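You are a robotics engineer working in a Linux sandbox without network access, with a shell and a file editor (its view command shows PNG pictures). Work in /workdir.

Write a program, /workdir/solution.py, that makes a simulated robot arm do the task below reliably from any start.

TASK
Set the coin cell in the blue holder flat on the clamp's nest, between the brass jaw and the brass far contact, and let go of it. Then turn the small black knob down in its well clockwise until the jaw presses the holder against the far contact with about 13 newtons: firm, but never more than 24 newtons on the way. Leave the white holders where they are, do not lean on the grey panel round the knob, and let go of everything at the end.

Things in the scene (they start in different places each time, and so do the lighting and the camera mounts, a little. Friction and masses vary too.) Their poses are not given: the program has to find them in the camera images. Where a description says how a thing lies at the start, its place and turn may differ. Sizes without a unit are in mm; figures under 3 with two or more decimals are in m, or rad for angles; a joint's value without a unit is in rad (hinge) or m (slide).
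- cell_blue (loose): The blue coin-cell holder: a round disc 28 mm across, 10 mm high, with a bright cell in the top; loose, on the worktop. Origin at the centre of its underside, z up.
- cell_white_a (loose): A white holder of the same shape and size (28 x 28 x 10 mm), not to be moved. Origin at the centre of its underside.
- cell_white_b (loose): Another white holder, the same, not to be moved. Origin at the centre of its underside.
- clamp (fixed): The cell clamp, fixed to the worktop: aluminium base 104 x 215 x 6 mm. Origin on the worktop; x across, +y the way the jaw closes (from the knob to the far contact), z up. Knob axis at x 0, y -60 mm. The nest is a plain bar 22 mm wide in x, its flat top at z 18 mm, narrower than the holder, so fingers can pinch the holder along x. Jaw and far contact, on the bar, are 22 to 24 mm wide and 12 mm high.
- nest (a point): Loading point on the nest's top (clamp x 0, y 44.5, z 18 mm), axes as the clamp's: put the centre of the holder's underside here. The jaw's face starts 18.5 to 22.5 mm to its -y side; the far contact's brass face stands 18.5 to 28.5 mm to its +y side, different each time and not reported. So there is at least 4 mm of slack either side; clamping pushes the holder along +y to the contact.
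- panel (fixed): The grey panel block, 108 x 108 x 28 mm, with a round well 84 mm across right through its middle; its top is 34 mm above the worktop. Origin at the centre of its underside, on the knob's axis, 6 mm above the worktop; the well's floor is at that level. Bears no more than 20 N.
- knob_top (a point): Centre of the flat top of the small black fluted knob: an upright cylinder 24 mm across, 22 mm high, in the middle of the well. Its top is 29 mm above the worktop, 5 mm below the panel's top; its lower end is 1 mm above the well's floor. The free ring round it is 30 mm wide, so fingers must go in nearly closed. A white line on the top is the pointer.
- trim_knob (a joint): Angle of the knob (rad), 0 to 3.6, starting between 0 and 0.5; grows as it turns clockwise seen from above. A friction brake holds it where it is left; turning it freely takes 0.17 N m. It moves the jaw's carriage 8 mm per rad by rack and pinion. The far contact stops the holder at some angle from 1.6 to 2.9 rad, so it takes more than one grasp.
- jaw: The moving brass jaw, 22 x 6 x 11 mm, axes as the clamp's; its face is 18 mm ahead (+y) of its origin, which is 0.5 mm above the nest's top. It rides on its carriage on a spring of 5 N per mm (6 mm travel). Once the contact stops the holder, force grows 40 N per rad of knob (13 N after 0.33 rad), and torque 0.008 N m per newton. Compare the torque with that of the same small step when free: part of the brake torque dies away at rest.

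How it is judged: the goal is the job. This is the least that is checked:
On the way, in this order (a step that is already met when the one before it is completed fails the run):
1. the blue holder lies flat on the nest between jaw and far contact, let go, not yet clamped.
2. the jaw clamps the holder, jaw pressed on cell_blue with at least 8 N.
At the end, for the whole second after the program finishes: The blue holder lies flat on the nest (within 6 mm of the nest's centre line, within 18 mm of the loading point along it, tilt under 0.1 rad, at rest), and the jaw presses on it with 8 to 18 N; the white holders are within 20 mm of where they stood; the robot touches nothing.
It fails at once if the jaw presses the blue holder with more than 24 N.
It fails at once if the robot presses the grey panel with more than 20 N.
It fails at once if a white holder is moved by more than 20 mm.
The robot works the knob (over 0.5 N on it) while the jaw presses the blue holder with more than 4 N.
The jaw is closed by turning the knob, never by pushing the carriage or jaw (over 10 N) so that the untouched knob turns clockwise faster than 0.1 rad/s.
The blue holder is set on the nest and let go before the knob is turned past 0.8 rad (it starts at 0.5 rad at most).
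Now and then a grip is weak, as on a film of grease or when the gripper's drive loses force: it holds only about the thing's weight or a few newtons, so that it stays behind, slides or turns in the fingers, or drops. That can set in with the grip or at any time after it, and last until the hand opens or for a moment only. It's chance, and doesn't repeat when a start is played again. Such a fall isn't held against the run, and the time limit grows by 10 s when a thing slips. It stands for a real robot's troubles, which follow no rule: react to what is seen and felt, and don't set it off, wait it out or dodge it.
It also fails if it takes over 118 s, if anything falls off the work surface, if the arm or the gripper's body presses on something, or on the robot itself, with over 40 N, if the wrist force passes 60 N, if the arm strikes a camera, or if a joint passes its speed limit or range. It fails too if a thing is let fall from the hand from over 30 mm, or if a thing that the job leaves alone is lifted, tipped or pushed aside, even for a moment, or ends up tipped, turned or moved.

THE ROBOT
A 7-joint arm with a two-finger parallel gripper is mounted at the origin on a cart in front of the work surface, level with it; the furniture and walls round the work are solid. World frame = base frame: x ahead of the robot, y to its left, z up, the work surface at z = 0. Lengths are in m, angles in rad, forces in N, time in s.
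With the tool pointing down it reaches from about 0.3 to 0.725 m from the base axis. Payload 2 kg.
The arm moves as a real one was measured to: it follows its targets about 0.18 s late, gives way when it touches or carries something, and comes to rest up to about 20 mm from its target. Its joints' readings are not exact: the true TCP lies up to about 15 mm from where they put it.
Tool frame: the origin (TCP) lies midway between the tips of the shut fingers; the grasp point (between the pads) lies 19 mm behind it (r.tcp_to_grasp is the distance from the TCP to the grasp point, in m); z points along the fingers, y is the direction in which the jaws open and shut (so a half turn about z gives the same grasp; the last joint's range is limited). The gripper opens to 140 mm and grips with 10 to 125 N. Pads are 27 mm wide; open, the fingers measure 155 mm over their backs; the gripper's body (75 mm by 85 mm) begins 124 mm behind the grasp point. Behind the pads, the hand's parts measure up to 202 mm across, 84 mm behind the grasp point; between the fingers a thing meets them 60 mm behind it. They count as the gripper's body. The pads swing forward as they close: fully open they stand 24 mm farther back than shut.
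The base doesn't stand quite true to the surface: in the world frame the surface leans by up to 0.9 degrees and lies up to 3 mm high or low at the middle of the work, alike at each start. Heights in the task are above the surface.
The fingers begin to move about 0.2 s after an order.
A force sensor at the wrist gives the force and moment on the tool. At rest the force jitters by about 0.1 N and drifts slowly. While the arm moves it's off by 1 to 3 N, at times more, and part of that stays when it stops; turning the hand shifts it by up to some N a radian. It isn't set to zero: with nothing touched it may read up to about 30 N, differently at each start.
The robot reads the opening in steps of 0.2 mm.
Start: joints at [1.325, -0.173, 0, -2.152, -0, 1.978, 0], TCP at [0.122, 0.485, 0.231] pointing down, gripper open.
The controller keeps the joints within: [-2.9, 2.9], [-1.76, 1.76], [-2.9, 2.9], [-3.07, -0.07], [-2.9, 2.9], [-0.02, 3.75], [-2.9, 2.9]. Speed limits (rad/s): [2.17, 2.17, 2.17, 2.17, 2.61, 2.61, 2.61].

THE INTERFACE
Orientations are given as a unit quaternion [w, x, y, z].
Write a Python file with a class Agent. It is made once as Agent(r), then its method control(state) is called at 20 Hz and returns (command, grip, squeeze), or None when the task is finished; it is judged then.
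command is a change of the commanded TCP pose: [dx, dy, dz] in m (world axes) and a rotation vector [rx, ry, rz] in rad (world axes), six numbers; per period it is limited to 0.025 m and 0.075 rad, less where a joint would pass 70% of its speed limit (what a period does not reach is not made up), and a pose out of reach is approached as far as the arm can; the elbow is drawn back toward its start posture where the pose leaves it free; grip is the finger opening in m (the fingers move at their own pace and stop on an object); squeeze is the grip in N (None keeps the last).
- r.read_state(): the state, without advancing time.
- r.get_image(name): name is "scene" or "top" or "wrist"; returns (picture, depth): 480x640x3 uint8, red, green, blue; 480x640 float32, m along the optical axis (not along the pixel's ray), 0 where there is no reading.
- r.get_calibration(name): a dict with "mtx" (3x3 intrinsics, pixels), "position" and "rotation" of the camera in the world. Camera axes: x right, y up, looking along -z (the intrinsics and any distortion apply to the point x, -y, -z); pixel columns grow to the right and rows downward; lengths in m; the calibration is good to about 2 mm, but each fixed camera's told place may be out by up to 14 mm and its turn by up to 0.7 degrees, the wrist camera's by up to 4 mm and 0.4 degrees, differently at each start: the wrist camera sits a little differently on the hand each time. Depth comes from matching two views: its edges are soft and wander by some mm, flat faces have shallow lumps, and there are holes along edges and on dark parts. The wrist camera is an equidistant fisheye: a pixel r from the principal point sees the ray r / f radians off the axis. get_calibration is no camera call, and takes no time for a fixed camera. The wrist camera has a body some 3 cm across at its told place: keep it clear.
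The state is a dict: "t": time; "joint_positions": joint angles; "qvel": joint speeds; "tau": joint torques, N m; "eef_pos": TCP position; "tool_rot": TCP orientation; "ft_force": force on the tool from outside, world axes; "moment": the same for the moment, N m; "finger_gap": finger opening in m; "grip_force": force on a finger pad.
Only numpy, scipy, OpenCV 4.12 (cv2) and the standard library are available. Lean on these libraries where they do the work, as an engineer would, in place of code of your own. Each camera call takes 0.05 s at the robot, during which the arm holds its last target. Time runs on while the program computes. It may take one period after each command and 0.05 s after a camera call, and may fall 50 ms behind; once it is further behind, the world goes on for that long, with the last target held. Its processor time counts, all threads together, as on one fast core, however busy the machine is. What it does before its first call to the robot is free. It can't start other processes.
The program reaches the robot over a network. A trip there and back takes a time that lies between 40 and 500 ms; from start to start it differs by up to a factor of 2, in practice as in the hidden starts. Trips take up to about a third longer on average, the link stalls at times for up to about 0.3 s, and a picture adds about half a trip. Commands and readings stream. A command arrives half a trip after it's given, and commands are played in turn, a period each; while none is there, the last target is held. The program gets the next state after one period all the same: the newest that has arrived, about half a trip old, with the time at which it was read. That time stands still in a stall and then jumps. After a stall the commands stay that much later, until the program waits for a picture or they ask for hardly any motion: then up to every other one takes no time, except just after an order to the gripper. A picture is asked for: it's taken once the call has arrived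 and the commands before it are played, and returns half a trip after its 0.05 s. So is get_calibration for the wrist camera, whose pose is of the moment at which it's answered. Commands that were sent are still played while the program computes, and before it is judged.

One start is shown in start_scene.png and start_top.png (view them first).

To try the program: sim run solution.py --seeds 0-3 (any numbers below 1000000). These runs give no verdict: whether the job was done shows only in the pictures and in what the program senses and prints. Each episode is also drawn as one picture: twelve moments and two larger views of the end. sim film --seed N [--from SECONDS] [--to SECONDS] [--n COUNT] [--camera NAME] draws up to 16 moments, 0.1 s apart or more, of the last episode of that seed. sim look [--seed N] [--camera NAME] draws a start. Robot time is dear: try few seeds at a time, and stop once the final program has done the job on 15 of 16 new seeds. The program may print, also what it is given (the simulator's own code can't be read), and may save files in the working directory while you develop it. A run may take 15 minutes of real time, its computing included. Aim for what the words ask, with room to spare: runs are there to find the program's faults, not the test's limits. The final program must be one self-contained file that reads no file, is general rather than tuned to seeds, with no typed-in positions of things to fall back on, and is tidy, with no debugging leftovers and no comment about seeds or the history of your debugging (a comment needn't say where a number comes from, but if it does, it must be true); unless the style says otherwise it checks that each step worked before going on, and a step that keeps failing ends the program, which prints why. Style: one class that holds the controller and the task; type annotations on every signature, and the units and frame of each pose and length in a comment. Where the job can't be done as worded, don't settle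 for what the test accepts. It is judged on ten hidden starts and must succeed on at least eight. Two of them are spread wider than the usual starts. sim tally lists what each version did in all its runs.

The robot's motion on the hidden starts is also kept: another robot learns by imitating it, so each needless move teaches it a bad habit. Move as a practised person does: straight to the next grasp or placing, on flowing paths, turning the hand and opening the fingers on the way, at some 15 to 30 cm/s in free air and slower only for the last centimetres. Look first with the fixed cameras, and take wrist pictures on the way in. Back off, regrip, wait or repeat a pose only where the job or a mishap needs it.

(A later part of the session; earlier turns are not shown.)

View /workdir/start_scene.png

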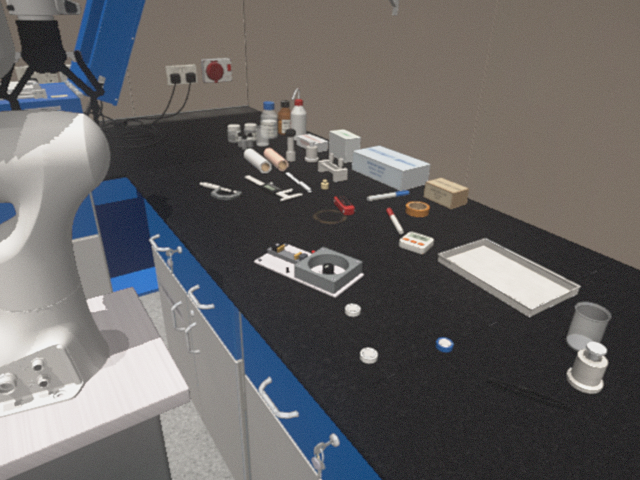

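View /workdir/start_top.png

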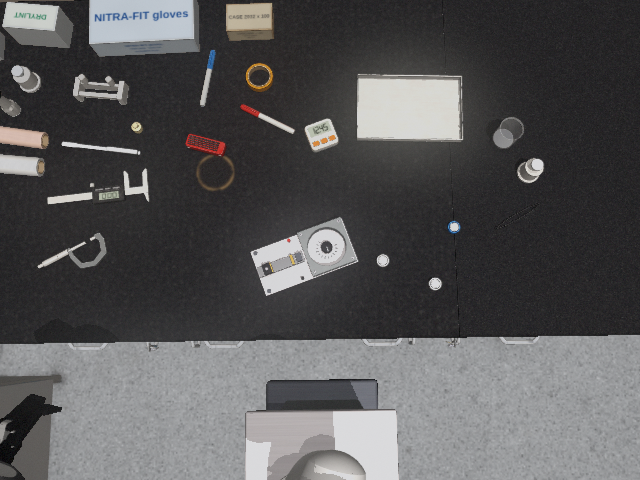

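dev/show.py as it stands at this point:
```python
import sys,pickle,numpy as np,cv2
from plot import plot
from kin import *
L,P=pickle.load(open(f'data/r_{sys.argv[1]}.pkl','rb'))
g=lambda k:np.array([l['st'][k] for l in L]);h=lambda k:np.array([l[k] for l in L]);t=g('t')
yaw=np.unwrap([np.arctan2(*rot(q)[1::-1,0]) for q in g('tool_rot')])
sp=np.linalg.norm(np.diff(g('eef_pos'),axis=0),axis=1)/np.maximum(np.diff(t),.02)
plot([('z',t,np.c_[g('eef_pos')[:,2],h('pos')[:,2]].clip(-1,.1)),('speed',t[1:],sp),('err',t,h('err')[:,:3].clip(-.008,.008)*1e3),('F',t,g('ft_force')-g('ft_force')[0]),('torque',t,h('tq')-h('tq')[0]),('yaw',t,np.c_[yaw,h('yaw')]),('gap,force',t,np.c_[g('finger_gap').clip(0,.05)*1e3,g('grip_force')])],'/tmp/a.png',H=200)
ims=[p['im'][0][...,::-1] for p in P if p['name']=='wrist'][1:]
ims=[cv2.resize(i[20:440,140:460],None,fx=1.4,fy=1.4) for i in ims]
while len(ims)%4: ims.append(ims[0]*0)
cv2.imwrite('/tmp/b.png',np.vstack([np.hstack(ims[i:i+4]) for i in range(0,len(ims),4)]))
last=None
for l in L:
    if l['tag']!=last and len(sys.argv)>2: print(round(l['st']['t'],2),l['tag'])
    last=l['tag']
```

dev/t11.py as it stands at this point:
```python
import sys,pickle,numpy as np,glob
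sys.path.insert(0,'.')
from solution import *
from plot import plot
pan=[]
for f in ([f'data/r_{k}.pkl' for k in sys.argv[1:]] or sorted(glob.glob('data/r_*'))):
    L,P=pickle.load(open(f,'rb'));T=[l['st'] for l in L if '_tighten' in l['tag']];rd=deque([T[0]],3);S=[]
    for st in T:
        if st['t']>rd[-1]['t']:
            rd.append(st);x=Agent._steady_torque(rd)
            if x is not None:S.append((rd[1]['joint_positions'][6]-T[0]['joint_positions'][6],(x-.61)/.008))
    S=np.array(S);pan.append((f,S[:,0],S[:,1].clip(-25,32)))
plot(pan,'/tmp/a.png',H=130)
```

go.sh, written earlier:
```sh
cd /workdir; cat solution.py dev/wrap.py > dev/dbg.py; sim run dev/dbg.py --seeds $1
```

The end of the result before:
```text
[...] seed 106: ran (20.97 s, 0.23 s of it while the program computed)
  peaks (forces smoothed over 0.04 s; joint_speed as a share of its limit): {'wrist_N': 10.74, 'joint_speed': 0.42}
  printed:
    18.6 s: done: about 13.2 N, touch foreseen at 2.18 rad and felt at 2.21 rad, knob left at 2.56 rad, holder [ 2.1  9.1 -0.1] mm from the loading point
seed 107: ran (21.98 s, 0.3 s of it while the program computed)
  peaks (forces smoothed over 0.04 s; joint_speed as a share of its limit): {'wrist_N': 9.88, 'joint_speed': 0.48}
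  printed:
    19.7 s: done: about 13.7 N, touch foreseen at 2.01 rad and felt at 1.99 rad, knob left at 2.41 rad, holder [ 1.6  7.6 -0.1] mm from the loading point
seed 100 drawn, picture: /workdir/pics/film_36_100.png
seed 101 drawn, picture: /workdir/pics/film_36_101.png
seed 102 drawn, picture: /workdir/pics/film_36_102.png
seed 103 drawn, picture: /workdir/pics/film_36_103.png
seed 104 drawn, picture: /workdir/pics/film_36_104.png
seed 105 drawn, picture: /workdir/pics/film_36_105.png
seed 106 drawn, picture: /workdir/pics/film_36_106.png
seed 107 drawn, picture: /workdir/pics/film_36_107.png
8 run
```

```bash
cd /workdir; sim film --seed 103 --from 14.5 --to 20.3 --n 12 --camera wrist
```

```text
picture: /workdir/pics/part_0_103.png
```

View /workdir/pics/part_0_103.png

View /workdir/pics/film_36_103.png

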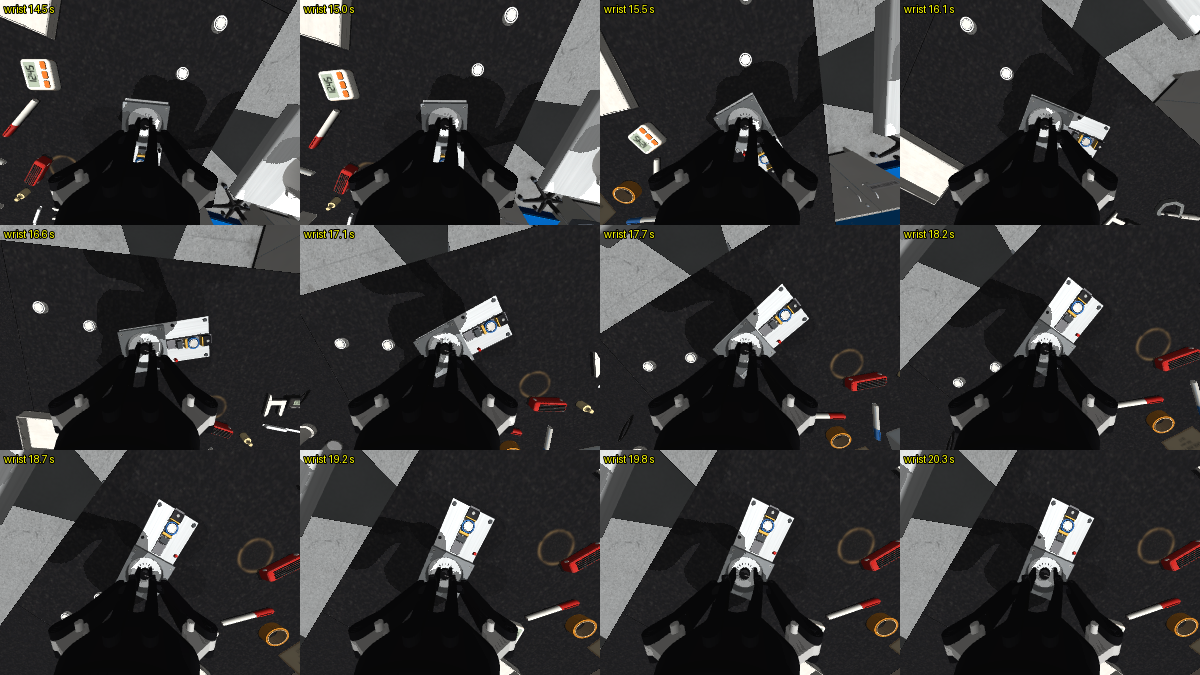

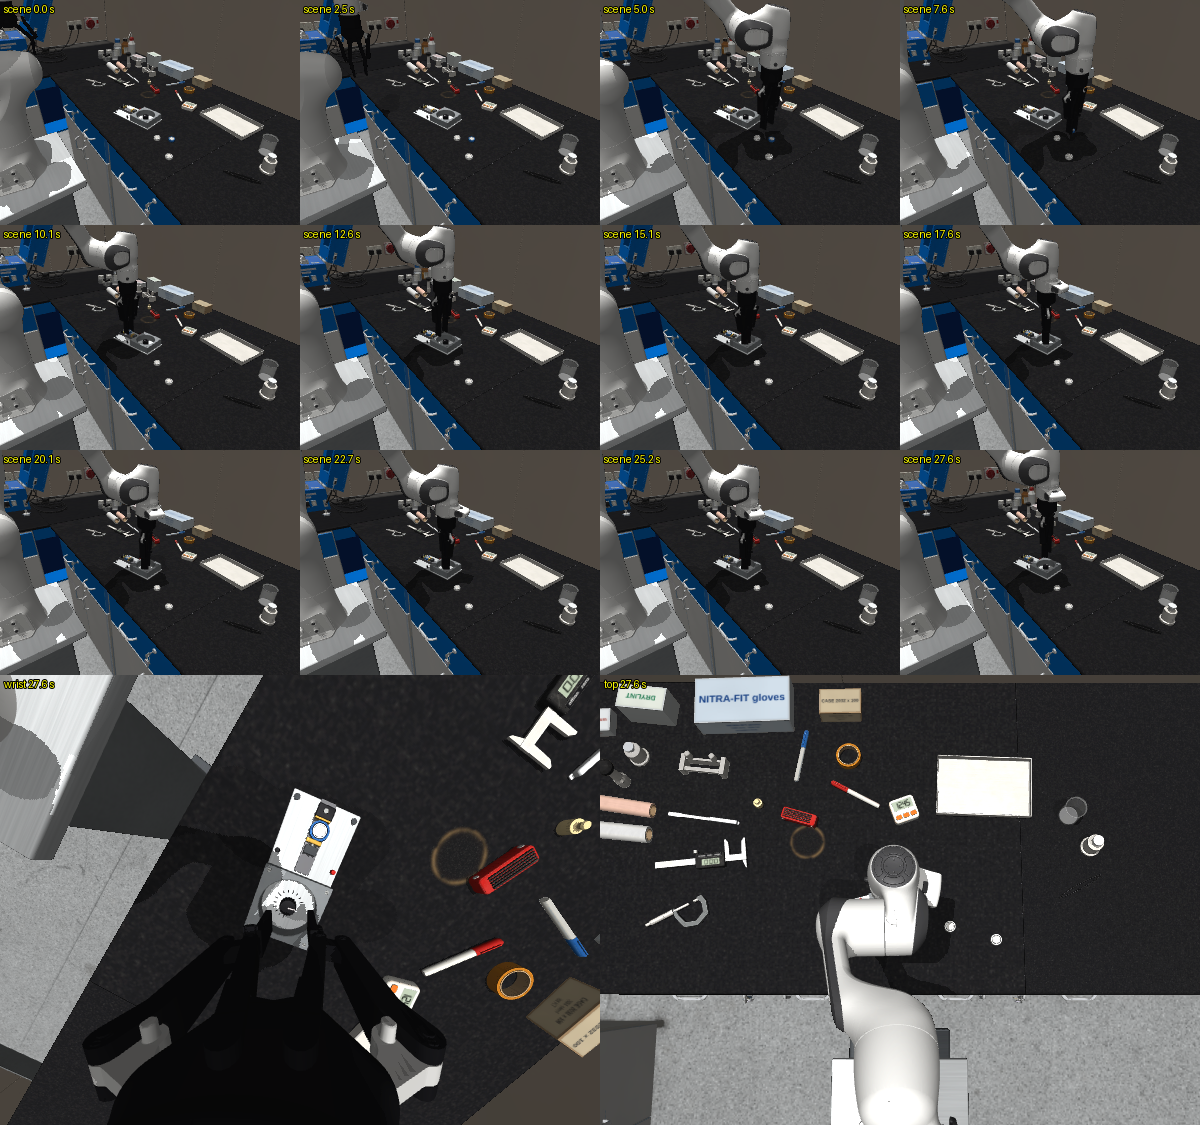

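```bash
cd /workdir; cat >> dev/wrap.py <<'E'
    def _turn(s,*a):
        o=yield from super()._turn(*a); print('   turn',a,o); return o
    def _pointer(s):
        o=super()._pointer(); print('   pointer',round(o,3)); return o
E
bash dev/go.sh 103 | tee /tmp/o; k=$(grep -o 'log [0-9]*' /tmp/o | cut -d' ' -f2); python3 dev/show.py $k; cp /tmp/a.png /tmp/c.png; python3 dev/t11.py $k
```

View /tmp/c.png

View /tmp/b.png

```text
seed 103: ran (27.37 s, 0.22 s of it while the program computed)
  peaks (forces smoothed over 0.04 s; joint_speed as a share of its limit): {'wrist_N': 10.87, 'joint_speed': 0.46}
  printed:
       align [ 1.5 -1.9  0.3] 48 1.0
       align [-0.4 -0.3 -1.1] 225 0.96
       align [-0.8 -0.9 -1. ] 162 0.97
       nest [ 2.1 -0.8 -0.3] lag 8
       pointer 0.25
       turn (2.375, 0.07) (None, np.float64(2.8046415917762797))
       align [-0.7 -0.4 -2.5] 145 0.83
       pointer 3.039
    19.9 s: the turn went wrong at 3.04 rad, gripping the knob again
       turn (0.31827564026472777, 0.07) (np.float64(0.3272703667571716), np.float64(0.748050163605171))
       align [ 0.4 -0.3 -2.5] 150 0.85
       pointer 3.032
       nest [ 2.  13.  -0.1] lag 8
    25.0 s: done: about 14.3 N, touch foreseen at 2.63 rad and felt at 2.63 rad, knob left at 3.03 rad, holder [ 2.  13.  -0.1] mm from the loading point
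    log 7043
seed 103 drawn, picture: /workdir/pics/film_37_103.png
1 run
```

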